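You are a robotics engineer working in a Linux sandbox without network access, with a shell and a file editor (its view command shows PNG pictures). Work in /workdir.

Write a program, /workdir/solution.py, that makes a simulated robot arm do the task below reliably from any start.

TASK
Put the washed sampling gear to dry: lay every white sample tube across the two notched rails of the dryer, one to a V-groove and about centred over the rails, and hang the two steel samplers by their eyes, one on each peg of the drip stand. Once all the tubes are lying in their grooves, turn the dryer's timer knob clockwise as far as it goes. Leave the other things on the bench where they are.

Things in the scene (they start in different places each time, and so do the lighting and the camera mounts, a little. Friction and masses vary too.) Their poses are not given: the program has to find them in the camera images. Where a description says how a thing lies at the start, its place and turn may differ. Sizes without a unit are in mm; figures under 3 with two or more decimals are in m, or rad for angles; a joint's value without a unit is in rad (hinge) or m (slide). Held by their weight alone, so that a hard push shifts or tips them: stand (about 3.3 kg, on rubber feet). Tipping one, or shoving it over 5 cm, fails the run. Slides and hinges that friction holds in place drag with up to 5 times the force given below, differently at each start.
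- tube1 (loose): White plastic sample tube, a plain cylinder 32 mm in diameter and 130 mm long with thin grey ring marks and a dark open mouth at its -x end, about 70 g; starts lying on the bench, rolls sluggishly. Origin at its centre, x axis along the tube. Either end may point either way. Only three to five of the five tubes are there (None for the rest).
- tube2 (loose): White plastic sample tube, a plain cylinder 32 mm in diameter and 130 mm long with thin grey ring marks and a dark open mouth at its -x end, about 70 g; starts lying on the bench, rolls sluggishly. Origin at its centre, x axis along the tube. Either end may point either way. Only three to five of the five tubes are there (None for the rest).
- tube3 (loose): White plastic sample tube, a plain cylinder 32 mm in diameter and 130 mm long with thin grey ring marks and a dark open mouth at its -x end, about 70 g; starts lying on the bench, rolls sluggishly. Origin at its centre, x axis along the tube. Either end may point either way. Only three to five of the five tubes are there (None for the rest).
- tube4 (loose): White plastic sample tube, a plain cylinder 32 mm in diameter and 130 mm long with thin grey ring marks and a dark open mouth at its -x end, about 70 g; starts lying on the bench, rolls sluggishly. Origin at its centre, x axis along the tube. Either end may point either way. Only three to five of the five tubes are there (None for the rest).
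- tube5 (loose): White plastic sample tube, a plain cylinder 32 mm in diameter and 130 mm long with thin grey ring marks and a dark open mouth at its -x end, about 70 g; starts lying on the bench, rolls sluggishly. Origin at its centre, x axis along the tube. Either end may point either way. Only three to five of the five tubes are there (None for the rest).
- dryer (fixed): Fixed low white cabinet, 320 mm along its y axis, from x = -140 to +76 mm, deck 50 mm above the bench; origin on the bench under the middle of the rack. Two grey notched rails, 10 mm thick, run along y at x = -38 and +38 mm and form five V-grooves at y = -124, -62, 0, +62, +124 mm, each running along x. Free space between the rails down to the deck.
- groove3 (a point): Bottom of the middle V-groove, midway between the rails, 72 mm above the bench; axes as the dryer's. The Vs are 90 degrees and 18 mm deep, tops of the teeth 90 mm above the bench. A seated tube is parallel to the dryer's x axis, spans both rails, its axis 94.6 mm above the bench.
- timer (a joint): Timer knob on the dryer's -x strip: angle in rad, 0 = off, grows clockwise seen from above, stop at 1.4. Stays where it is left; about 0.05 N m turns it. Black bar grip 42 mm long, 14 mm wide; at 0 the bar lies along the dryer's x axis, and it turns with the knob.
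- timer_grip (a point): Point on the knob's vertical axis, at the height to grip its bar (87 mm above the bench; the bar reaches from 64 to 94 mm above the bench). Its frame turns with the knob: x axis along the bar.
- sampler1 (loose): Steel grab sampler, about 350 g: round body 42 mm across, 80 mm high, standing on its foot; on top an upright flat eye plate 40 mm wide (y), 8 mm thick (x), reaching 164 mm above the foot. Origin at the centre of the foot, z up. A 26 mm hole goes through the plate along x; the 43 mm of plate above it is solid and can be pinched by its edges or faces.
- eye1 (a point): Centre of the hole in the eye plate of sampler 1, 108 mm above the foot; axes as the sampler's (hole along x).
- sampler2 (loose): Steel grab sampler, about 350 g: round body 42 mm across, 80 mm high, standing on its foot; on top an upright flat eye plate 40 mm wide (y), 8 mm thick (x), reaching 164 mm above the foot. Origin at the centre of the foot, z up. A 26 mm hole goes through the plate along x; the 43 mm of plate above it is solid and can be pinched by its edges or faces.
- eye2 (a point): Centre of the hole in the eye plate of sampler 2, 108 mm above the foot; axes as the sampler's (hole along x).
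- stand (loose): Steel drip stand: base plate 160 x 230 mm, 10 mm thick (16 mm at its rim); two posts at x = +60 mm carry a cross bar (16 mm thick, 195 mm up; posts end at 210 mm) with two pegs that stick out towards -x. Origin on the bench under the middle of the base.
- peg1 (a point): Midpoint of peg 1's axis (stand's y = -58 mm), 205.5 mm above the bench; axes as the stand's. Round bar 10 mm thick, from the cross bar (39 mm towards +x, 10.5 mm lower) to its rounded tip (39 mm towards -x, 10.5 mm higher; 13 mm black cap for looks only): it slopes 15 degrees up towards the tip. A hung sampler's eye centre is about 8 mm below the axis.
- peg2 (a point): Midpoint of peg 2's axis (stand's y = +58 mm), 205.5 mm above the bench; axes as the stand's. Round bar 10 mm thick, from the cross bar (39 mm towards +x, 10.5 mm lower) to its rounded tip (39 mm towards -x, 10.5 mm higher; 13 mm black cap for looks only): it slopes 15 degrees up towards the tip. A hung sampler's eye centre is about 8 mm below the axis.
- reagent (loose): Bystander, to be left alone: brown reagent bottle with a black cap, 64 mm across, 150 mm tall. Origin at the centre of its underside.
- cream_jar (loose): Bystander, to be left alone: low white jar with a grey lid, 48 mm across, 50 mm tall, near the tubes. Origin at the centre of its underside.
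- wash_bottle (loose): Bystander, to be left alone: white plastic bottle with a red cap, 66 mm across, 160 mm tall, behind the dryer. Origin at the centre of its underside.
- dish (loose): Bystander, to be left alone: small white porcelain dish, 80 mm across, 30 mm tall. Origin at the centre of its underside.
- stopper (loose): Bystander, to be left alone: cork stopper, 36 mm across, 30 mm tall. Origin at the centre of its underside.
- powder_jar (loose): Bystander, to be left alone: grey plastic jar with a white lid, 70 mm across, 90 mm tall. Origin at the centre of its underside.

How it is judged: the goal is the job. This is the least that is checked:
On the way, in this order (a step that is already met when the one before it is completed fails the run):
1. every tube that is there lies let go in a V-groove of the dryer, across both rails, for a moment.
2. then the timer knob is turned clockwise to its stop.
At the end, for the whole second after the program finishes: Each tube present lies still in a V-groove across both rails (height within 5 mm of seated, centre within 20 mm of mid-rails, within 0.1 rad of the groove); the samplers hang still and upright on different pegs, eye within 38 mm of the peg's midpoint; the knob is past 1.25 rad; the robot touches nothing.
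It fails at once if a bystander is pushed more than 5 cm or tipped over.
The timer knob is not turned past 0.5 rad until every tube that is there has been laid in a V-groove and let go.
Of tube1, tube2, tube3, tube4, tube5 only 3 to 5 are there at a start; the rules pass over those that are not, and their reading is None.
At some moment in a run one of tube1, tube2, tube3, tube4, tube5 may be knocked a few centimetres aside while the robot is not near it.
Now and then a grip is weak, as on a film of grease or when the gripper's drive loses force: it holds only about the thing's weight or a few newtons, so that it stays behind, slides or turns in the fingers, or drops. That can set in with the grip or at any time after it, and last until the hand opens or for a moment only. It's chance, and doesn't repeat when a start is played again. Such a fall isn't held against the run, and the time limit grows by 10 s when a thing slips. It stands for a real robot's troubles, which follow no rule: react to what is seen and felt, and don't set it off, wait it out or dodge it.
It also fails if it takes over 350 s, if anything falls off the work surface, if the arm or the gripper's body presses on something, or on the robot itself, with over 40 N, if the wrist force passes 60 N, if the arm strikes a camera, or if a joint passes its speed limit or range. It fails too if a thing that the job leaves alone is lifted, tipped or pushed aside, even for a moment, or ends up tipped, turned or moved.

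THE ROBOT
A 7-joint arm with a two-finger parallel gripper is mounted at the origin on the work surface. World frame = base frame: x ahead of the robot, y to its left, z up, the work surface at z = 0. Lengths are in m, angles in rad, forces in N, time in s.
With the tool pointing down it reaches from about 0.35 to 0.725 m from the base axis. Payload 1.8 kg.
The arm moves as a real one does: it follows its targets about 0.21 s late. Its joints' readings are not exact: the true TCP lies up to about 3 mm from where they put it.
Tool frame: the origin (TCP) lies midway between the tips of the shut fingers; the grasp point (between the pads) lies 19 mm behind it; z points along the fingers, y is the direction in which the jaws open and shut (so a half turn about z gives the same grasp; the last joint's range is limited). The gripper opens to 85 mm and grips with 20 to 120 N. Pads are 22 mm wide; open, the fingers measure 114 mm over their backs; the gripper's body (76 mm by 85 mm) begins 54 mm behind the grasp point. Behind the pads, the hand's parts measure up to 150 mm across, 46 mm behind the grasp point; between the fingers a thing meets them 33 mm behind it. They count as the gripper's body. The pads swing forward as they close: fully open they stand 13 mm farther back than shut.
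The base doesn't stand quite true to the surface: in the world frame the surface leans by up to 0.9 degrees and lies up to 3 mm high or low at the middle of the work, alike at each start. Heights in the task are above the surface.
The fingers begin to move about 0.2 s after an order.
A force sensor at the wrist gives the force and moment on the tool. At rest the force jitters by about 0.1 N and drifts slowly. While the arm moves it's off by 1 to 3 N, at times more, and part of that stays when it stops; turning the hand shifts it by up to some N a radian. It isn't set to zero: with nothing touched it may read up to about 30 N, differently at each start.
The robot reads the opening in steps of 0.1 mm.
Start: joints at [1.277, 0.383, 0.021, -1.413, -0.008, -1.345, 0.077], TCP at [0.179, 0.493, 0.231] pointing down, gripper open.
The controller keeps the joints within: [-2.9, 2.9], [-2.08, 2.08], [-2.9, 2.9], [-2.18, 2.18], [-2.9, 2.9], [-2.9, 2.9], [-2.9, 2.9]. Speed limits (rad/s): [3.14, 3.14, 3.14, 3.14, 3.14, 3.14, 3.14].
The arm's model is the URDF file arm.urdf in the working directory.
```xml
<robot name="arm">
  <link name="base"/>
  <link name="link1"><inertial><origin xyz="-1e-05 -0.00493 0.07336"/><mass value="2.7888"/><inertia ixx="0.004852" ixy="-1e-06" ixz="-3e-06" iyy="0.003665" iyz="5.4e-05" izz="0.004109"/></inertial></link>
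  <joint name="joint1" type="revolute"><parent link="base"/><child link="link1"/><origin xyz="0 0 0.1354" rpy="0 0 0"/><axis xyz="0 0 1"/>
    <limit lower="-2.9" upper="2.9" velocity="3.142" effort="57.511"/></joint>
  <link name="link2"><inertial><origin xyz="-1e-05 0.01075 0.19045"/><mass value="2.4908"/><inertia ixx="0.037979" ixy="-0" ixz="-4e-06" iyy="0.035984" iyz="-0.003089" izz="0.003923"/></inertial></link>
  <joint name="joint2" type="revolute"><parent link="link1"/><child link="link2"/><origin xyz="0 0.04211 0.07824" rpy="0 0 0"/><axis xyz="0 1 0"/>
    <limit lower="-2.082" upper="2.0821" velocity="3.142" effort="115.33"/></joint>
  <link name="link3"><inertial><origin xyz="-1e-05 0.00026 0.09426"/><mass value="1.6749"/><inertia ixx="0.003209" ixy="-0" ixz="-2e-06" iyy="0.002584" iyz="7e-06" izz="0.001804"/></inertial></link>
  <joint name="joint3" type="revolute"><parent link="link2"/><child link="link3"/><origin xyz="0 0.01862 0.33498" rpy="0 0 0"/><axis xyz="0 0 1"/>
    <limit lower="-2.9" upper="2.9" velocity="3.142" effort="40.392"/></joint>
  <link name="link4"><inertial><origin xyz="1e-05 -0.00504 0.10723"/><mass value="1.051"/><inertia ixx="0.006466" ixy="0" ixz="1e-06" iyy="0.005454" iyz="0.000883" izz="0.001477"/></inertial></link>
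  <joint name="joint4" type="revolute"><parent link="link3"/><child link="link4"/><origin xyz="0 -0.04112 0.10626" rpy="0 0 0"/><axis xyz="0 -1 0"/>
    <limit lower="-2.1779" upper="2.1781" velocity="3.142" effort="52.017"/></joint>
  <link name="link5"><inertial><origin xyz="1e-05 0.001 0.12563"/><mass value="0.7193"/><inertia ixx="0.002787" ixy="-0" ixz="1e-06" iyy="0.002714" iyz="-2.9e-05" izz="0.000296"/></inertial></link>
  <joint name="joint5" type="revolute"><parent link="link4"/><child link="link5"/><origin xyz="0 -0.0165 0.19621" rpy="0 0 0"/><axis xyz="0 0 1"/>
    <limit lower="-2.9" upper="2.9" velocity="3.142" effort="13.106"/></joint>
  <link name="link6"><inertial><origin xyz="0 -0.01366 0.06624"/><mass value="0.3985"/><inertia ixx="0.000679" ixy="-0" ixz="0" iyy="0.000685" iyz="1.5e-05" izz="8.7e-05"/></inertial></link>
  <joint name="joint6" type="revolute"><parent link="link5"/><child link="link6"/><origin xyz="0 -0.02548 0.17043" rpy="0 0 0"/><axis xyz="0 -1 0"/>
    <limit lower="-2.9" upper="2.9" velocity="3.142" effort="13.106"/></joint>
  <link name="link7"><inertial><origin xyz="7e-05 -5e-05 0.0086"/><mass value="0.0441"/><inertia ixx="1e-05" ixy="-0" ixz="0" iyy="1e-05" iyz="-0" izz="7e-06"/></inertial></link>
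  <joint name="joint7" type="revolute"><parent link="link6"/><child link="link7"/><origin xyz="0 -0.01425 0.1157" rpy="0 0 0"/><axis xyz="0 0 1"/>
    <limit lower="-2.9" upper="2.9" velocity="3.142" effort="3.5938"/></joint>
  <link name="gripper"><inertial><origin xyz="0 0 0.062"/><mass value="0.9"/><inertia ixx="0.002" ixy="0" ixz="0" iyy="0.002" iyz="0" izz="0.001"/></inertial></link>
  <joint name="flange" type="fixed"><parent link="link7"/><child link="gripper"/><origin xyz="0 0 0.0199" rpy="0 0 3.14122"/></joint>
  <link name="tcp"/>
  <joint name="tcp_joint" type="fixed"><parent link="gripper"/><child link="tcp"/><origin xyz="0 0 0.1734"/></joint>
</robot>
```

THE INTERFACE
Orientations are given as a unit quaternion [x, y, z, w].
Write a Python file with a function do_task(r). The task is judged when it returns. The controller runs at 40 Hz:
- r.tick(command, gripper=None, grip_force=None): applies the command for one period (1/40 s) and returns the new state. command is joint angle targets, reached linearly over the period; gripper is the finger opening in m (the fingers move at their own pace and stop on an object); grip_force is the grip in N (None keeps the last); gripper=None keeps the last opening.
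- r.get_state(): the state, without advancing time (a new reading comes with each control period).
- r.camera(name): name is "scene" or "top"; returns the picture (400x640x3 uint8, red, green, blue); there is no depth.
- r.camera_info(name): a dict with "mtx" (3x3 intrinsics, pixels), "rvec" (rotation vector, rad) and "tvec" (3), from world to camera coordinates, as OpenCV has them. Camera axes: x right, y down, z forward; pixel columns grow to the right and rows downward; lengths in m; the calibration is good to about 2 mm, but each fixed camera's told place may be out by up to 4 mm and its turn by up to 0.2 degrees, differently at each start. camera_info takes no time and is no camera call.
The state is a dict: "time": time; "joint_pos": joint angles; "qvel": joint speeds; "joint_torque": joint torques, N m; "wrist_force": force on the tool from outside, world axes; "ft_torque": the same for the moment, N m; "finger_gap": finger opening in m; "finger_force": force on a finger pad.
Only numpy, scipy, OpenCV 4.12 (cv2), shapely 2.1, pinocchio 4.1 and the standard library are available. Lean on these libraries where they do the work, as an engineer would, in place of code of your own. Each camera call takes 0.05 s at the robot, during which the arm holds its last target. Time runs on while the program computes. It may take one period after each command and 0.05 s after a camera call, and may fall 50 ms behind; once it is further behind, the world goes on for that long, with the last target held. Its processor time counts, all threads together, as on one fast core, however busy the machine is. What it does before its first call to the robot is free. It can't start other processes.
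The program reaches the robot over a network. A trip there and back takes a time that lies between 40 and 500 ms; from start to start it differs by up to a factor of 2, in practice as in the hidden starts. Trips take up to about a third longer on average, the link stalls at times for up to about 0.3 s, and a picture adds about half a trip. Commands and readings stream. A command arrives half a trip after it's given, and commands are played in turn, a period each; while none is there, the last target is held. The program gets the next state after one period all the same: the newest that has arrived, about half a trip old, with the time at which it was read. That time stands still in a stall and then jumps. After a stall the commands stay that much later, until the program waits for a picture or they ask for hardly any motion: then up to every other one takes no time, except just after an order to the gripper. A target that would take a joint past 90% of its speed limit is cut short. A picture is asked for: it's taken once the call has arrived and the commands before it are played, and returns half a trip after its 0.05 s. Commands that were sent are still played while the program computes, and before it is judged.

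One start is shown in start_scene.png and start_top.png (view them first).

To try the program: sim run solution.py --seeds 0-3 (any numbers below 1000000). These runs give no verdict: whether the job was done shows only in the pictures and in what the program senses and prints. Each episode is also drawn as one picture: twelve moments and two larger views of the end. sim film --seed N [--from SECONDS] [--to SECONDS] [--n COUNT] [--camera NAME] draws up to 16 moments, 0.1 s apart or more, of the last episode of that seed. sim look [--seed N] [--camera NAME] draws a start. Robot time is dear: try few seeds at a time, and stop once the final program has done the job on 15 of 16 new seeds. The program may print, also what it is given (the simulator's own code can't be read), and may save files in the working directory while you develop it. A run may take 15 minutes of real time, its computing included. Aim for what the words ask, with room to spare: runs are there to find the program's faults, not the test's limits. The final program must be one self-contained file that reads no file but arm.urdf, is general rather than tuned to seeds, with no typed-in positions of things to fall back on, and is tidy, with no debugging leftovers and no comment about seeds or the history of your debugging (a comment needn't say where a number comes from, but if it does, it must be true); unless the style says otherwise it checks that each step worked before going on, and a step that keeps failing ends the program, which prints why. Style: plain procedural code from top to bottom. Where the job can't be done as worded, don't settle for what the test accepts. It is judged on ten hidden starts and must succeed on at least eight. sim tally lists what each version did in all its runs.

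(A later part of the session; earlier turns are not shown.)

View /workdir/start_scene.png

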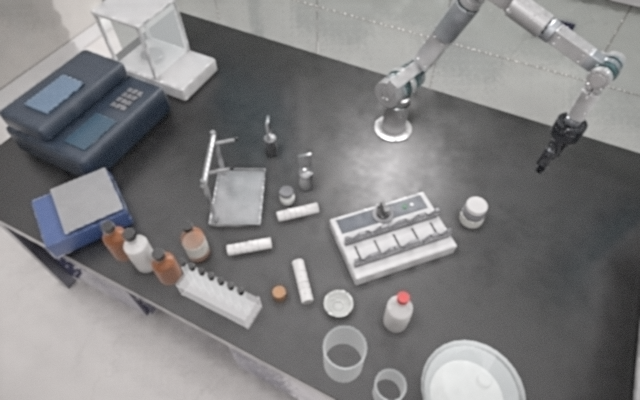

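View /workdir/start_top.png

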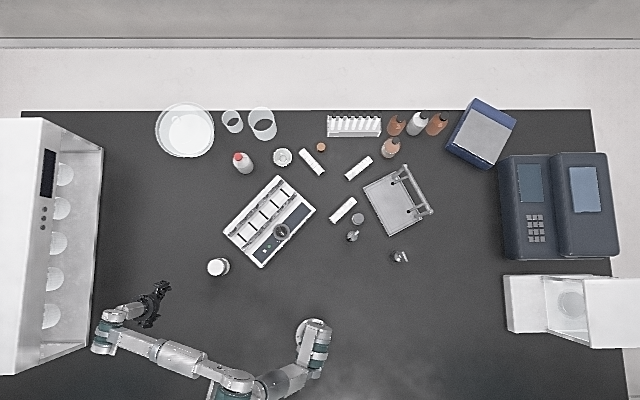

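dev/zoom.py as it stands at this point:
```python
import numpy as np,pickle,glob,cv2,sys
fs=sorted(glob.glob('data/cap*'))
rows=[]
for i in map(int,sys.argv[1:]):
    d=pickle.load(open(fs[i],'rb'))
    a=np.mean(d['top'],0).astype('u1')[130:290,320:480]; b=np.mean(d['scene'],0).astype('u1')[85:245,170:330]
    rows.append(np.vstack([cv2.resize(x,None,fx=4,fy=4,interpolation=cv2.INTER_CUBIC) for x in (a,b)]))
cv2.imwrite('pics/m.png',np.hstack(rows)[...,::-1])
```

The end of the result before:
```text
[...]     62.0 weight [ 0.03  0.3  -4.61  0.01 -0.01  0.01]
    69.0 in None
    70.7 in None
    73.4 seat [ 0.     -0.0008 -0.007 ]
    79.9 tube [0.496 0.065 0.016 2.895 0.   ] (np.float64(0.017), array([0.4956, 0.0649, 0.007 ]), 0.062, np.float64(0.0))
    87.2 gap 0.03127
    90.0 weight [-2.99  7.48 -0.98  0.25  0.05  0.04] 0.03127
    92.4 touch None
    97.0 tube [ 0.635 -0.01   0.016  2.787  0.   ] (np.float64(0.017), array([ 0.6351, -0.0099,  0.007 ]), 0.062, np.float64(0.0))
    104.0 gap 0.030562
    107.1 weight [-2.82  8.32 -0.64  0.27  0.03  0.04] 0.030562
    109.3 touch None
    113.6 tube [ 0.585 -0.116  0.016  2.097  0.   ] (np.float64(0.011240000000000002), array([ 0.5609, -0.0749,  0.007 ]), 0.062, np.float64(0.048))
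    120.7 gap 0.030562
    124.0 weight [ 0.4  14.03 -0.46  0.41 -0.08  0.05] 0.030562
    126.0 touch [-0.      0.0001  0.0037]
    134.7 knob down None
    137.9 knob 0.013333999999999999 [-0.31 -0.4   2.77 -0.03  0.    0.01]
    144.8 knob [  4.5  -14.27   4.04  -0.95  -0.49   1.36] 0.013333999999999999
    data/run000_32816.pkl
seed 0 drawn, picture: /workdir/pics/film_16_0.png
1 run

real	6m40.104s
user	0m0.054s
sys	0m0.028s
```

View /workdir/pics/film_16_0.png

```bash
cd /workdir; cat > dev/tl.py <<'E'
import pickle,glob,sys
exec(open('solution.py').read())
np.set_printoptions(precision=2,suppress=True,linewidth=190)
L=pickle.load(open(glob.glob('data/run%03d*'%int(sys.argv[1]))[0],'rb'))
class R:
    def get_state(s): return L['ticks'][0][3]
arm=connect(R()); t0,t1,st=float(sys.argv[2]),float(sys.argv[3]),int(sys.argv[4])
for q,g,f,s in [x for x in L['ticks'] if t0<=x[3]['time']<=t1][::st]:
    p,Rr=hand_pose(arm,s['joint_pos']); pc,Rc=hand_pose(arm,q)
    print('%.2f'%s['time'],(p*1e3).round(1),((pc-p)*1e3).round(1),'yaw %.3f %.3f'%(azimuth(Rr[:,0]),azimuth(Rc[:,0])),s['wrist_force'],s['ft_torque'],'%.1f %.1f'%(s['finger_gap']*1e3,s['finger_force']))
E
python3 dev/tl.py 0 136 146 8; echo; python3 dev/tl.py 0 31 46 10; echo; python3 dev/tl.py 0 119.5 127 8
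python3 -c "
import pickle,glob,cv2,numpy as np
L=pickle.load(open(glob.glob('data/run000*')[0],'rb')); P=L['pics']; print([(n,round(t,1)) for n,t,p in P])
z=lambda x:cv2.resize(x,None,fx=4,fy=4,interpolation=cv2.INTER_CUBIC)
cv2.imwrite('pics/m.png',np.vstack([np.hstack([z(P[-2][2][160:300,170:310]),z(P[-1][2][160:300,365:505]),z(P[2][2][110:250,170:310])]),np.hstack([z(P[-2][2][120:260,330:470]),z(P[-1][2][110:250,170:310]),z(P[3][2][110:250,170:310])])])[...,::-1])"
```

View /workdir/pics/m.png

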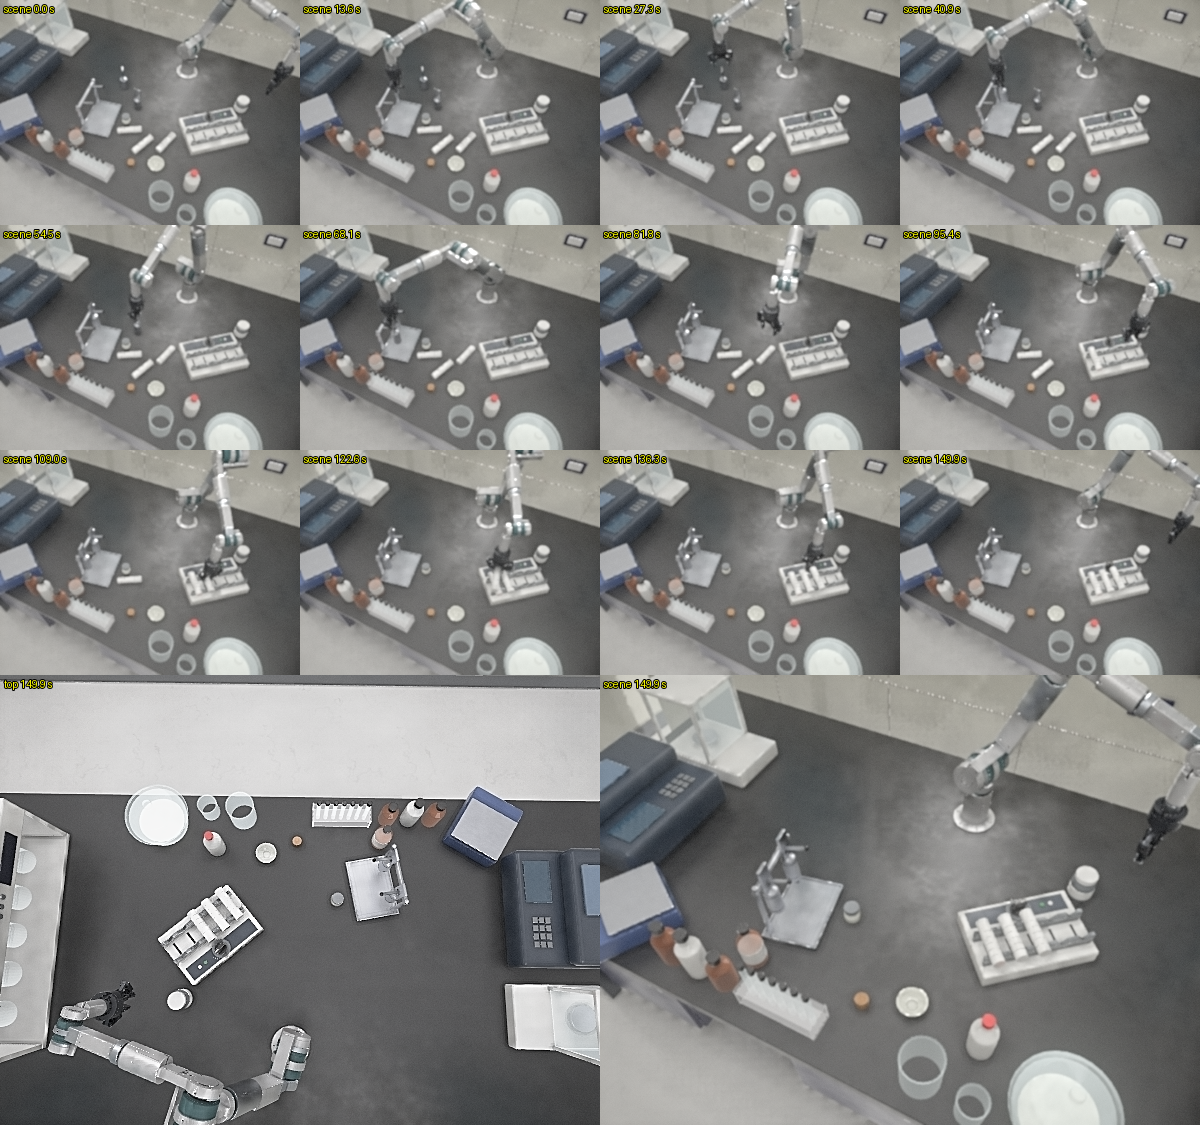

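```text
136.01 [341.9 253.5  74.3] [-1.4  1.4 -0.3] yaw 0.689 0.702 [ 7.38  1.36 -4.69] [-0.12 -0.35 -0.13] 13.3 31.5
136.20 [341.9 253.5  74.2] [-1.4  1.4 -0.2] yaw 0.688 0.702 [ 6.7   2.01 -3.86] [-0.04 -0.27 -0.07] 13.3 31.5
136.40 [341.9 253.5  74.3] [-1.4  1.4 -0.3] yaw 0.688 0.702 [ 6.45  2.11 -3.84] [-0.03 -0.27 -0.07] 13.3 31.5
136.62 [341.9 253.5  74.2] [-1.4  1.4 -0.2] yaw 0.688 0.702 [ 6.69  1.93 -3.86] [-0.02 -0.26 -0.07] 13.3 31.5
136.81 [341.9 253.5  74.2] [-1.4  1.4 -0.2] yaw 0.688 0.702 [ 6.38  1.89 -3.76] [-0.02 -0.25 -0.07] 13.3 31.5
137.02 [341.9 253.5  74.2] [-1.4  1.4 -0.2] yaw 0.688 0.702 [ 6.55  2.21 -3.84] [-0.03 -0.26 -0.07] 13.3 31.5
137.19 [341.9 253.5  74.2] [-1.4  1.4 -0.2] yaw 0.688 0.702 [ 6.47  2.05 -3.81] [-0.02 -0.26 -0.06] 13.3 31.5
137.41 [341.9 253.5  74.2] [-1.4  1.4 -0.2] yaw 0.688 0.702 [ 6.57  2.05 -4.02] [-0.02 -0.26 -0.06] 13.3 31.5
137.61 [341.9 253.5  74.2] [-1.4  1.4 -0.2] yaw 0.688 0.702 [ 6.54  1.87 -3.73] [-0.02 -0.26 -0.06] 13.3 31.5
137.82 [341.9 253.5  74.3] [-1.4  1.4 -0.3] yaw 0.688 0.702 [ 6.37  1.91 -3.59] [-0.02 -0.26 -0.07] 13.3 31.5
138.01 [341.9 253.5  74.2] [-1.4  1.4 -0.2] yaw 0.688 0.680 [ 6.52  1.99 -3.79] [-0.03 -0.25 -0.07] 13.3 31.5
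138.22 [341.9 253.5  74.3] [-1.4  1.4 -0.3] yaw 0.688 0.621 [ 6.71  1.94 -4.11] [-0.04 -0.27 -0.06] 13.3 31.5
138.41 [341.9 253.5  74.3] [-1.4  1.4 -0.3] yaw 0.655 0.563 [ 7.1   2.6  -4.53] [-0.08 -0.32 -0.  ] 13.3 31.3
138.61 [341.8 253.5  74.2] [-1.4  1.3 -0.2] yaw 0.597 0.505 [ 8.33  0.83 -4.87] [-0.18 -0.41 -0.01] 13.3 31.3
138.79 [341.8 253.5  74.2] [-1.4  1.3 -0.2] yaw 0.558 0.446 [ 8.67 -0.03 -3.33] [-0.2  -0.42 -0.01] 13.3 31.4
139.02 [341.8 253.6  74.2] [-1.4  1.3 -0.2] yaw 0.505 0.388 [ 8.38 -0.79 -3.44] [-0.27 -0.45 -0.01] 13.3 31.3
139.21 [341.8 253.6  74.3] [-1.3  1.3 -0.3] yaw 0.448 0.329 [ 9.28 -0.28 -3.32] [-0.29 -0.52 -0.02] 13.3 31.4
139.41 [341.8 253.6  74.2] [-1.3  1.3 -0.2] yaw 0.388 0.271 [ 9.52 -0.89 -3.58] [-0.33 -0.53 -0.02] 13.3 31.5
139.62 [341.7 253.6  74.2] [-1.3  1.2 -0.2] yaw 0.326 0.213 [ 9.88 -1.93 -3.05] [-0.35 -0.54 -0.02] 13.3 31.5
139.81 [341.8 253.7  74.2] [-1.3  1.2 -0.2] yaw 0.272 0.154 [ 9.84 -2.55 -2.67] [-0.43 -0.6  -0.02] 13.3 31.5
140.02 [341.7 253.7  74.2] [-1.3  1.1 -0.2] yaw 0.213 0.096 [10.86 -3.7  -3.5 ] [-0.57 -0.72 -0.02] 13.3 31.5
140.21 [341.7 253.8  74.2] [-1.2  1.1 -0.2] yaw 0.158 0.037 [12.19 -4.83 -2.  ] [-0.68 -0.81 -0.03] 13.3 31.5
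140.39 [341.7 253.8  74.2] [-1.2  1.1 -0.2] yaw 0.104 -0.021 [12.33 -5.71 -2.58] [-0.81 -0.9  -0.03] 13.3 31.6
140.62 [341.7 253.8  74.2] [-1.2  1.  -0.2] yaw 0.038 -0.079 [12.95 -6.25 -2.37] [-0.9  -0.98 -0.03] 13.3 31.6
140.81 [341.7 253.9  74.2] [-1.2  1.  -0.2] yaw -0.018 -0.138 [12.55 -7.38 -2.77] [-0.93 -0.98 -0.04] 13.3 31.6
141.02 [341.7 253.9  74.2] [-1.2  1.  -0.2] yaw -0.079 -0.196 [13.51 -7.09 -1.72] [-0.95 -0.98 -0.05] 13.3 31.6
141.22 [341.7 253.9  74.2] [-1.2  1.  -0.2] yaw -0.137 -0.255 [13.41 -7.22 -1.9 ] [-0.96 -0.97 -0.05] 13.3 31.6
141.42 [341.7 253.9  74.2] [-1.2  0.9 -0.2] yaw -0.195 -0.313 [13.7  -8.52 -2.12] [-0.99 -0.96 -0.04] 13.3 31.6
141.60 [341.7 254.   74.2] [-1.2  0.9 -0.2] yaw -0.249 -0.371 [13.41 -8.94 -2.1 ] [-1.01 -0.96 -0.05] 13.3 31.6
141.80 [341.7 254.   74.2] [-1.2  0.9 -0.2] yaw -0.307 -0.430 [12.97 -9.41 -2.13] [-1.03 -0.96 -0.05] 13.3 31.6
142.01 [341.7 254.   74.2] [-1.2  0.9 -0.2] yaw -0.368 -0.488 [13.27 -8.95 -1.94] [-1.03 -0.94 -0.04] 13.3 31.6
142.20 [341.7 254.   74.2] [-1.3  0.9 -0.2] yaw -0.424 -0.547 [12.88 -9.16 -2.5 ] [-1.05 -0.93 -0.06] 13.3 31.6
142.41 [341.7 254.   74.2] [-1.3  0.8 -0.2] yaw -0.485 -0.605 [ 12.48 -10.15  -2.15] [-1.07 -0.92 -0.06] 13.3 31.6
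142.61 [341.7 254.1  74.2] [-1.3  0.8 -0.2] yaw -0.543 -0.663 [ 12.72 -10.5   -1.96] [-1.09 -0.92 -0.06] 13.3 31.7
142.81 [341.7 254.1  74.2] [-1.3  0.8 -0.2] yaw -0.602 -0.722 [ 12.76 -11.7   -1.97] [-1.1  -0.9  -0.06] 13.3 31.7
143.01 [341.8 254.1  74.2] [-1.3  0.7 -0.2] yaw -0.660 -0.758 [ 12.12 -11.95  -1.72] [-1.13 -0.89 -0.06] 13.3 31.7
143.21 [341.8 254.2  74.2] [-1.3  0.7 -0.2] yaw -0.709 -0.758 [ 11.78 -11.5   -2.22] [-1.   -0.76  0.48] 13.3 31.8
143.41 [341.7 254.3  74.2] [-1.2  0.6 -0.2] yaw -0.737 -0.758 [ 11.78 -12.93  -3.01] [-1.05 -0.8   1.05] 13.3 41.2
143.61 [341.7 254.3  74.2] [-1.3  0.6 -0.2] yaw -0.743 -0.758 [ 11.89 -12.56  -2.82] [-1.04 -0.8   1.15] 13.3 43.7
143.81 [341.7 254.2  74.3] [-1.3  0.6 -0.3] yaw -0.745 -0.758 [ 11.79 -12.35  -2.88] [-1.   -0.8   1.19] 13.3 45.1
144.01 [341.7 254.2  74.3] [-1.3  0.6 -0.3] yaw -0.748 -0.758 [ 11.29 -12.42  -2.9 ] [-0.99 -0.79  1.25] 13.3 46.2
144.21 [341.7 254.2  74.3] [-1.2  0.6 -0.3] yaw -0.749 -0.758 [ 11.76 -12.03  -2.71] [-0.98 -0.79  1.27] 13.3 46.7
144.42 [341.7 254.2  74.3] [-1.3  0.6 -0.3] yaw -0.750 -0.758 [ 11.52 -11.64  -2.42] [-0.94 -0.75  1.29] 13.3 47.4
144.60 [341.7 254.2  74.3] [-1.3  0.7 -0.3] yaw -0.750 -0.758 [ 11.25 -12.09  -2.79] [-0.94 -0.75  1.29] 13.3 47.5
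144.81 [341.7 254.2  74.3] [-1.3  0.6 -0.3] yaw -0.750 -0.758 [ 11.2  -12.07  -2.51] [-0.94 -0.74  1.29] 13.3 47.6
145.01 [341.7 254.2  74.3] [-1.3  0.6 -0.3] yaw -0.751 -0.758 [ 11.18 -12.1   -2.65] [-0.94 -0.75  1.3 ] 13.3 47.6
145.21 [329.1 264.8  71.3] [11.3 -9.9  2.7] yaw -0.803 -0.758 [  9.56  -4.85 -11.32] [-0.06 -0.38 -0.14] 29.3 0.0
145.40 [330.8 261.3  71.5] [ 9.7 -6.5  8.7] yaw -0.799 -0.758 [  8.82 -10.1   -6.09] [-0.44 -0.29 -0.11] 30.0 0.0
145.61 [329.7 262.6  71.5] [10.8 -7.7 48.4] yaw -0.785 -0.758 [ 7.24 -7.96 -7.11] [-0.29 -0.22 -0.11] 30.0 0.0
145.81 [333.6 256.3  94.6] [ 6.8 -1.5 39.4] yaw -0.780 -0.758 [ 7.26 -9.03 -7.01] [-0.36 -0.23 -0.11] 30.0 0.0
146.00 [334.6 258.3 122.2] [ 5.9 -3.5 36.4] yaw -0.774 -0.758 [ 8.08 -9.18 -5.41] [-0.38 -0.22 -0.12] 30.0 0.0

31.01 [ 311.3 -306.   129.8] [ 0.1  0.1 -5.8] yaw -0.909 -0.908 [  7.33 -10.41  -6.86] [-0.41 -0.19 -0.12] 59.9 0.0
31.26 [ 311.3 -306.   124.7] [ 0.1  0.  -0.7] yaw -0.908 -0.908 [  7.39 -10.4   -7.1 ] [-0.4  -0.19 -0.12] 59.9 0.0
31.51 [ 311.4 -305.9  124.1] [-0.   0.  -0.1] yaw -0.908 -0.908 [  7.45 -10.4   -6.64] [-0.38 -0.2  -0.12] 59.9 0.0
31.76 [ 311.4 -306.   124. ] [ 0.   0.1 -0. ] yaw -0.908 -0.908 [  7.22 -10.48  -6.68] [-0.39 -0.2  -0.12] 59.9 0.0
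32.01 [ 311.4 -305.9  124. ] [ 0.  0. -0.] yaw -0.908 -0.908 [  7.15 -10.51  -6.52] [-0.39 -0.19 -0.12] 58.6 0.0
32.26 [ 311.4 -305.9  124. ] [ 0. -0. -0.] yaw -0.908 -0.908 [  7.49 -10.58  -6.59] [-0.39 -0.2  -0.12] 54.5 0.0
32.51 [ 311.3 -305.9  124. ] [ 0.1  0.  -0. ] yaw -0.908 -0.908 [  7.4  -10.37  -6.66] [-0.39 -0.18 -0.12] 44.6 0.0
32.76 [ 312.  -305.6  124.2] [-0.6 -0.3 -0.2] yaw -0.909 -0.908 [  7.9  -10.02  -1.9 ] [-0.26 -0.32 -0.13] 38.8 80.0
33.01 [ 312.  -305.6  124.2] [-0.6 -0.3 -0.2] yaw -0.909 -0.908 [  7.5  -10.06  -2.27] [-0.25 -0.31 -0.12] 38.8 80.0
33.25 [ 312.  -305.6  124.2] [-0.6 -0.3  4.6] yaw -0.909 -0.908 [ 7.92 -9.82 -2.  ] [-0.25 -0.32 -0.12] 38.8 80.0
33.51 [ 312.  -305.6  124.2] [-0.6 -0.3 14.7] yaw -0.909 -0.908 [ 7.84 -9.78 -1.89] [-0.25 -0.32 -0.13] 38.8 80.0
33.74 [ 307.9 -302.7  126.1] [ 3.5 -3.2 12.9] yaw -0.911 -0.908 [  6.19  -9.66 -10.53] [-0.26 -0.04 -0.12] 38.8 80.5
34.01 [ 311.3 -305.4  136.9] [ 0.1 -0.5  2.1] yaw -0.910 -0.908 [  7.45 -10.79  -9.86] [-0.37 -0.19 -0.12] 38.8 80.5
34.26 [ 311.  -305.2  138.6] [ 0.4 -0.7  0.4] yaw -0.909 -0.908 [  7.12 -10.83  -9.99] [-0.38 -0.2  -0.12] 38.8 80.5
34.51 [ 311.2 -305.5  138.9] [ 0.2 -0.4  0.1] yaw -0.909 -0.908 [  7.45 -10.89 -10.03] [-0.4  -0.19 -0.12] 38.8 80.5
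34.76 [ 311.3 -305.6  139.2] [ 0.1 -0.3 34.9] yaw -0.909 -0.908 [  7.73 -10.54 -10.04] [-0.4  -0.19 -0.12] 38.8 80.5
35.02 [ 311.3 -305.5  164.9] [ 0.1 -0.4 67. ] yaw -0.908 -0.908 [  7.32 -10.68 -13.12] [-0.38 -0.15 -0.11] 38.8 80.6
35.26 [ 312.1 -306.6  218.3] [ 2.6  0.4 18.7] yaw -0.906 -0.917 [  7.25 -12.26  -8.08] [-0.41 -0.18 -0.12] 38.8 80.5
35.51 [ 313.1 -306.3  236.2] [56.  -0.3  0.9] yaw -0.917 -1.046 [  6.24 -10.55  -9.43] [-0.32 -0.09 -0.13] 38.8 80.5
35.76 [ 345.9 -315.1  239.9] [118.1  23.4  -2.8] yaw -1.025 -1.264 [  6.84 -11.89 -10.72] [-0.61  0.04 -0.12] 38.8 80.6
36.01 [ 440.  -299.9  239.4] [74.5 23.9 -2.3] yaw -1.215 -1.378 [  7.47 -12.75  -9.35] [-0.38 -0.38 -0.14] 38.8 80.7
36.26 [ 504.3 -279.4  238.2] [12.1  4.2 -1.2] yaw -1.349 -1.382 [  4.15 -12.28 -11.32] [-0.38 -0.19 -0.13] 38.8 80.7
36.52 [ 515.4 -276.5  237.9] [ 1.   1.2 -0.9] yaw -1.381 -1.382 [  4.34 -13.04 -10.45] [-0.44 -0.07 -0.12] 38.8 80.7
36.97 [ 516.3 -275.5  237.1] [ 0.1  0.2 -0.1] yaw -1.383 -1.382 [  3.63 -12.74 -10.03] [-0.43 -0.06 -0.12] 38.8 80.7
37.22 [ 516.3 -275.4  237.1] [ 0.4 -1.6 -0.5] yaw -1.383 -1.382 [  3.8  -12.92  -9.95] [-0.44 -0.05 -0.12] 38.8 80.7
37.47 [ 517.1 -275.8  236.7] [ 0.  -3.4 -0.7] yaw -1.382 -1.382 [  3.84 -12.72 -10.12] [-0.44 -0.07 -0.13] 38.8 80.7
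37.72 [ 517.2 -278.4  236.2] [ 0.3 -2.9 -0.7] yaw -1.382 -1.382 [  3.54 -13.3   -9.95] [-0.47 -0.05 -0.12] 38.8 80.7
37.97 [ 517.3 -280.9  235.6] [ 0.6 -2.4 -0.8] yaw -1.383 -1.382 [  3.55 -12.9  -10.22] [-0.45 -0.04 -0.12] 38.8 80.7
38.23 [ 517.8 -282.9  235. ] [ 0.5 -2.6 -0.7] yaw -1.382 -1.382 [  3.46 -13.21  -9.88] [-0.45 -0.07 -0.13] 38.8 80.7
38.47 [ 518.2 -284.9  234.4] [ 0.5 -2.7 -0.7] yaw -1.382 -1.382 [  3.98 -13.03  -9.98] [-0.45 -0.07 -0.13] 38.8 80.7
38.73 [ 518.7 -287.1  233.8] [ 0.5 -2.7 -0.7] yaw -1.382 -1.382 [  4.03 -12.5  -10.23] [-0.44 -0.06 -0.11] 38.8 80.7
38.97 [ 519.1 -289.1  233.2] [ 0.5 -2.8 -0.7] yaw -1.382 -1.382 [  4.1  -12.36 -10.27] [-0.44 -0.06 -0.12] 38.8 80.7
39.23 [ 519.5 -291.3  232.6] [ 0.4 -2.7 -0.7] yaw -1.382 -1.382 [  3.11 -12.15 -10.25] [-0.43 -0.06 -0.12] 38.8 80.7
39.47 [ 519.9 -293.4  232.1] [ 0.4 -2.8 -0.7] yaw -1.382 -1.382 [  3.48 -12.61 -10.02] [-0.43 -0.05 -0.11] 38.8 80.7
39.72 [ 520.3 -295.5  231.5] [ 0.5 -2.8 -0.7] yaw -1.382 -1.382 [  3.94 -12.75  -9.94] [-0.44 -0.07 -0.11] 38.8 80.7
39.97 [ 520.7 -297.6  230.9] [ 0.4 -2.8 -0.7] yaw -1.382 -1.382 [  3.65 -12.58 -10.24] [-0.43 -0.06 -0.12] 38.8 80.7
40.22 [ 521.1 -299.8  230.3] [ 0.5 -2.7 -0.7] yaw -1.382 -1.382 [  3.56 -12.61 -10.08] [-0.44 -0.06 -0.12] 38.8 80.7
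40.47 [ 521.5 -301.9  229.7] [ 0.1 -0.8 -0.2] yaw -1.382 -1.382 [  4.04 -12.28 -10.15] [-0.43 -0.05 -0.12] 38.8 80.7
40.72 [ 521.7 -302.6  229.6] [ 0.5 -3.  -0.8] yaw -1.382 -1.382 [  3.66 -12.45  -9.93] [-0.42 -0.06 -0.12] 38.8 80.7
40.98 [ 521.8 -304.5  229. ] [ 1.3 -5.8 -1.5] yaw -1.382 -1.382 [  3.73 -13.05 -10.13] [-0.43 -0.05 -0.11] 38.8 80.7
41.21 [ 522.7 -308.8  227.8] [ 1.2 -6.2 -1.6] yaw -1.382 -1.382 [  3.75 -12.81 -10.22] [-0.44 -0.07 -0.11] 38.8 80.7
41.47 [ 523.7 -313.7  226.5] [ 1.1 -6.1 -1.6] yaw -1.382 -1.382 [  4.17 -12.78 -10.45] [-0.43 -0.06 -0.12] 38.8 80.7
41.73 [ 524.7 -318.7  225.2] [ 1.1 -5.9 -1.6] yaw -1.382 -1.382 [  3.45 -13.   -10.46] [-0.44 -0.05 -0.12] 38.8 80.7
41.97 [ 525.6 -323.2  223.9] [ 0.9 -5.1 -1.3] yaw -1.382 -1.382 [  3.9  -13.33 -10.22] [-0.45 -0.06 -0.12] 38.8 80.7
42.22 [ 526.2 -327.6  222.7] [ 0.3 -0.7 -0.2] yaw -1.382 -1.382 [  4.26 -12.59 -10.2 ] [-0.47 -0.06 -0.12] 38.8 80.7
42.47 [ 526.5 -328.1  222.6] [-0.1 -0.2 -0. ] yaw -1.382 -1.382 [  3.77 -13.01 -10.17] [-0.44 -0.05 -0.12] 38.8 80.7
42.72 [ 526.6 -328.2  222.6] [-0.1 -0.1  0. ] yaw -1.382 -1.382 [  3.87 -12.93 -10.16] [-0.45 -0.06 -0.12] 38.8 80.7
42.97 [ 526.6 -328.2  222.6] [-0.1 -0.1 -0.9] yaw -1.382 -1.382 [  3.97 -12.79 -10.13] [-0.44 -0.07 -0.12] 38.8 80.7
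43.22 [ 526.6 -328.2  222.4] [-0.1 -0.2 -1.8] yaw -1.382 -1.382 [  3.87 -13.09  -9.92] [-0.45 -0.05 -0.12] 38.8 80.7
43.47 [ 527.5 -328.6  222.2] [-1.   0.3 -2.6] yaw -1.382 -1.382 [  4.   -12.69 -10.45] [-0.44 -0.05 -0.12] 38.8 80.7
43.72 [ 526.8 -328.4  220.7] [-0.3  0.1 -2. ] yaw -1.382 -1.382 [  3.19 -13.02 -10.2 ] [-0.43 -0.04 -0.12] 38.8 80.7
43.88 [ 526.5 -328.3  219.5] [-0.   0.  -1.8] yaw -1.383 -1.382 [  3.96 -13.15 -10.15] [-0.44 -0.06 -0.13] 38.8 80.7
44.22 [ 526.5 -328.3  218.2] [-0.  -0.  -1.5] yaw -1.383 -1.382 [  4.1  -13.01 -10.46] [-0.45 -0.06 -0.13] 38.8 80.7
44.47 [ 526.4 -328.5  217.3] [ 0.1  0.2 -1.6] yaw -1.383 -1.382 [  3.59 -12.9  -10.38] [-0.45 -0.05 -0.12] 38.8 80.7
44.72 [ 526.4 -328.5  216.3] [ 0.1  0.2 -1.6] yaw -1.383 -1.382 [  3.79 -12.9  -10.39] [-0.43 -0.05 -0.12] 38.8 80.7
44.97 [ 526.4 -328.6  215.4] [ 0.1  0.3 -1.8] yaw -1.383 -1.382 [  3.74 -13.08 -10.22] [-0.45 -0.05 -0.13] 38.8 80.7
45.22 [ 526.4 -329.2  215. ] [ 0.1  0.9 -2.3] yaw -1.383 -1.382 [  3.66 -13.25  -8.1 ] [-0.47 -0.07 -0.13] 38.8 80.6
45.47 [ 526.7 -330.5  214.4] [-0.3  1.1  0.5] yaw -1.383 -1.383 [  3.39 -13.8   -5.94] [-0.54 -0.03 -0.12] 38.8 80.8
45.71 [ 526.6 -330.7  214.3] [-0.2  1.3  0.7] yaw -1.384 -1.383 [  4.64 -13.91  -4.84] [-0.63 -0.29 -0.13] 38.8 80.8
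45.98 [ 525.8 -328.4  213.9] [ 0.6 -1.   1. ] yaw -1.383 -1.383 [  3.86 -12.8   -7.36] [-0.44 -0.05 -0.12] 51.0 0.0

119.52 [560.9 -75.    7.3] [ 0.   0.1 -0.3] yaw -1.045 -1.045 [  6.46 -11.49  -6.69] [-0.41 -0.15 -0.12] 61.9 0.0
119.72 [560.9 -75.    7. ] [-0.   0.1 -0. ] yaw -1.045 -1.045 [  6.72 -11.13  -6.8 ] [-0.42 -0.15 -0.13] 61.9 0.0
119.91 [560.9 -75.1   7. ] [-0.   0.2 -0. ] yaw -1.045 -1.045 [  6.13 -11.42  -6.81] [-0.43 -0.14 -0.12] 58.2 0.0
120.11 [560.8 -75.1   7. ] [0.  0.2 0. ] yaw -1.045 -1.045 [  6.27 -11.59  -6.8 ] [-0.41 -0.13 -0.13] 44.4 0.0
120.31 [560.9 -74.8   7.2] [-0.  -0.1 -0.2] yaw -1.044 -1.045 [  5.7  -11.35  -3.97] [-0.36 -0.02 -0.13] 30.8 30.0
120.51 [561.  -74.8   7.2] [-0.2 -0.1 -0.2] yaw -1.044 -1.045 [  6.6  -11.34  -4.6 ] [-0.39 -0.16 -0.12] 30.6 40.3
120.71 [561.  -74.8   7.2] [-0.2 -0.1 -0.2] yaw -1.044 -1.045 [  6.38 -11.07  -4.41] [-0.38 -0.15 -0.13] 30.6 40.3
120.91 [561.  -74.8   7.2] [-0.2 -0.1 23.3] yaw -1.044 -1.045 [  6.29 -11.12  -4.46] [-0.38 -0.15 -0.13] 30.6 40.3
121.11 [557.  -73.8  10.3] [ 3.9 -1.1 81.5] yaw -1.043 -1.045 [  5.9  -12.66  -9.85] [-0.38 -0.15 -0.12] 30.6 40.0
121.32 [558.  -74.2  55.7] [ 2.9 -0.7 72. ] yaw -1.045 -1.045 [  5.53 -11.79  -7.36] [-0.38 -0.15 -0.12] 30.6 40.0
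121.51 [559.5 -74.3 104. ] [ 1.3  1.9 25. ] yaw -1.044 -1.035 [  6.5  -11.1   -4.58] [-0.39 -0.16 -0.12] 30.6 40.0
121.71 [559.3 -73.8 122.8] [-1.7 33.8  6.2] yaw -1.042 -0.908 [  6.43 -11.07  -7.61] [-0.39 -0.14 -0.12] 30.6 40.0
121.91 [559.7 -66.8 129.3] [-17.  102.7  -0.3] yaw -0.994 -0.601 [  6.04 -13.16  -7.67] [-0.44 -0.16 -0.12] 30.6 40.0
122.12 [554.4 -10.4 130.4] [-49.2 143.9  -1.4] yaw -0.771 -0.172 [  8.96 -12.6   -7.61] [-0.45 -0.23 -0.12] 30.6 40.0
122.31 [532.   78.  130.3] [-80.8 140.3  -1.3] yaw -0.414 0.258 [ 9.86 -8.88 -3.92] [-0.33 -0.3  -0.12] 30.6 40.0
122.50 [488.8 169.7 130.5] [-84.5 100.   -1.5] yaw 0.002 0.565 [11.85 -2.41 -6.36] [-0.18 -0.31 -0.09] 30.6 40.0
122.72 [431.1 247.1 130.6] [-47.7  41.2  -1.6] yaw 0.410 0.692 [ 8.4   1.55 -7.97] [ 0.   -0.22 -0.08] 30.6 40.0
122.91 [395.6 280.1 130.6] [-13.9   9.6  -3.6] yaw 0.624 0.702 [ 6.28  1.9  -6.49] [ 0.03 -0.19 -0.07] 30.6 40.0
123.11 [383.8 289.6 129.7] [ -2.1   0.2 -23.4] yaw 0.694 0.702 [ 6.13  2.13 -6.61] [ 0.01 -0.2  -0.07] 30.6 40.0
123.32 [382.4 289.9 117.5] [ -0.7  -0.2 -11.9] yaw 0.702 0.702 [ 6.53  2.84 -7.48] [-0.02 -0.2  -0.06] 30.6 40.0
123.51 [382.1 289.5 108. ] [-0.4  0.3 -2.4] yaw 0.703 0.702 [ 6.65  2.75 -7.71] [-0.01 -0.23 -0.06] 30.6 40.0
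123.70 [382.  289.6 106.2] [-0.3  0.1 -0.6] yaw 0.702 0.702 [ 7.04  2.46 -7.14] [-0.01 -0.24 -0.07] 30.6 40.0
123.91 [381.8 289.6 105.7] [-0.1  0.1 -0.1] yaw 0.702 0.702 [ 6.94  2.55 -7.35] [-0.01 -0.24 -0.07] 30.6 40.0
124.11 [381.8 289.6 105.6] [-0.1  0.1 -0. ] yaw 0.702 0.702 [ 6.8   2.31 -7.58] [-0.01 -0.23 -0.07] 30.6 40.0
124.30 [381.8 289.6 105.6] [-0.1  0.1 -0.6] yaw 0.702 0.702 [ 6.69  2.65 -7.3 ] [-0.01 -0.23 -0.07] 30.6 40.0
124.50 [381.8 289.6 105.6] [-0.1  0.2 -2.9] yaw 0.701 0.702 [ 6.5   2.57 -7.27] [-0.01 -0.22 -0.06] 30.6 40.0
124.71 [381.8 289.6 103.9] [-0.1  0.1 -3.6] yaw 0.701 0.702 [ 6.68  2.49 -7.29] [-0.01 -0.23 -0.07] 30.6 40.0
124.91 [381.8 289.6 101.6] [-0.1  0.1 -3.7] yaw 0.701 0.702 [ 6.45  2.49 -8.  ] [-0.02 -0.24 -0.07] 30.6 40.0
125.12 [381.8 289.6  99.2] [-0.1  0.1 -3.6] yaw 0.701 0.702 [ 7.06  2.5  -7.21] [-0.03 -0.25 -0.07] 30.6 40.0
125.32 [381.7 289.7  96.8] [-0.   0.  -3.6] yaw 0.702 0.702 [ 6.51  2.55 -7.22] [-0.01 -0.24 -0.07] 30.6 40.0
125.52 [381.6 289.9  94.4] [ 0.1 -0.2 -3.6] yaw 0.702 0.702 [ 6.82  2.7  -7.1 ] [-0.   -0.24 -0.08] 30.6 40.0
125.72 [381.6 289.9  92.1] [ 0.1 -0.1 -3.6] yaw 0.702 0.702 [ 6.65  2.5  -6.84] [-0.02 -0.25 -0.07] 30.6 40.0
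125.92 [381.6 289.8  89.7] [ 0.1 -0.1 -2.1] yaw 0.702 0.702 [ 6.37  2.3  -7.76] [-0.03 -0.23 -0.06] 30.6 40.0
126.11 [381.7 289.8  89.2] [-0. -0.  0.] yaw 0.702 0.702 [3.81 0.66 1.08] [-0.19  0.23 -0.04] 30.6 44.5
126.31 [381.7 289.8  89.2] [-0.  -0.   0.1] yaw 0.702 0.702 [3.9 0.4 1.5] [-0.22  0.27 -0.04] 30.6 44.8
126.52 [382.4 289.3  88.9] [-0.7  0.6  0.4] yaw 0.701 0.702 [ 6.84  2.   -6.61] [-0.01 -0.27 -0.07] 38.5 0.0
126.71 [381.7 289.8  88.9] [-0.   0.1  0.4] yaw 0.703 0.702 [ 6.52  2.07 -6.35] [-0.   -0.25 -0.07] 46.0 0.0
126.91 [381.4 289.9  88.9] [ 0.3 -0.1 10.1] yaw 0.703 0.702 [ 6.56  2.56 -6.8 ] [-0.   -0.26 -0.07] 46.0 0.0
[('top', 0.2), ('scene', 0.4), ('scene', 36.9), ('scene', 65.2), ('top', 79.2), ('scene', 79.4), ('top', 96.3), ('scene', 96.5), ('top', 112.9), ('scene', 113.1), ('top', 129.4), ('scene', 129.6), ('top', 148.2), ('scene', 148.4)]
```

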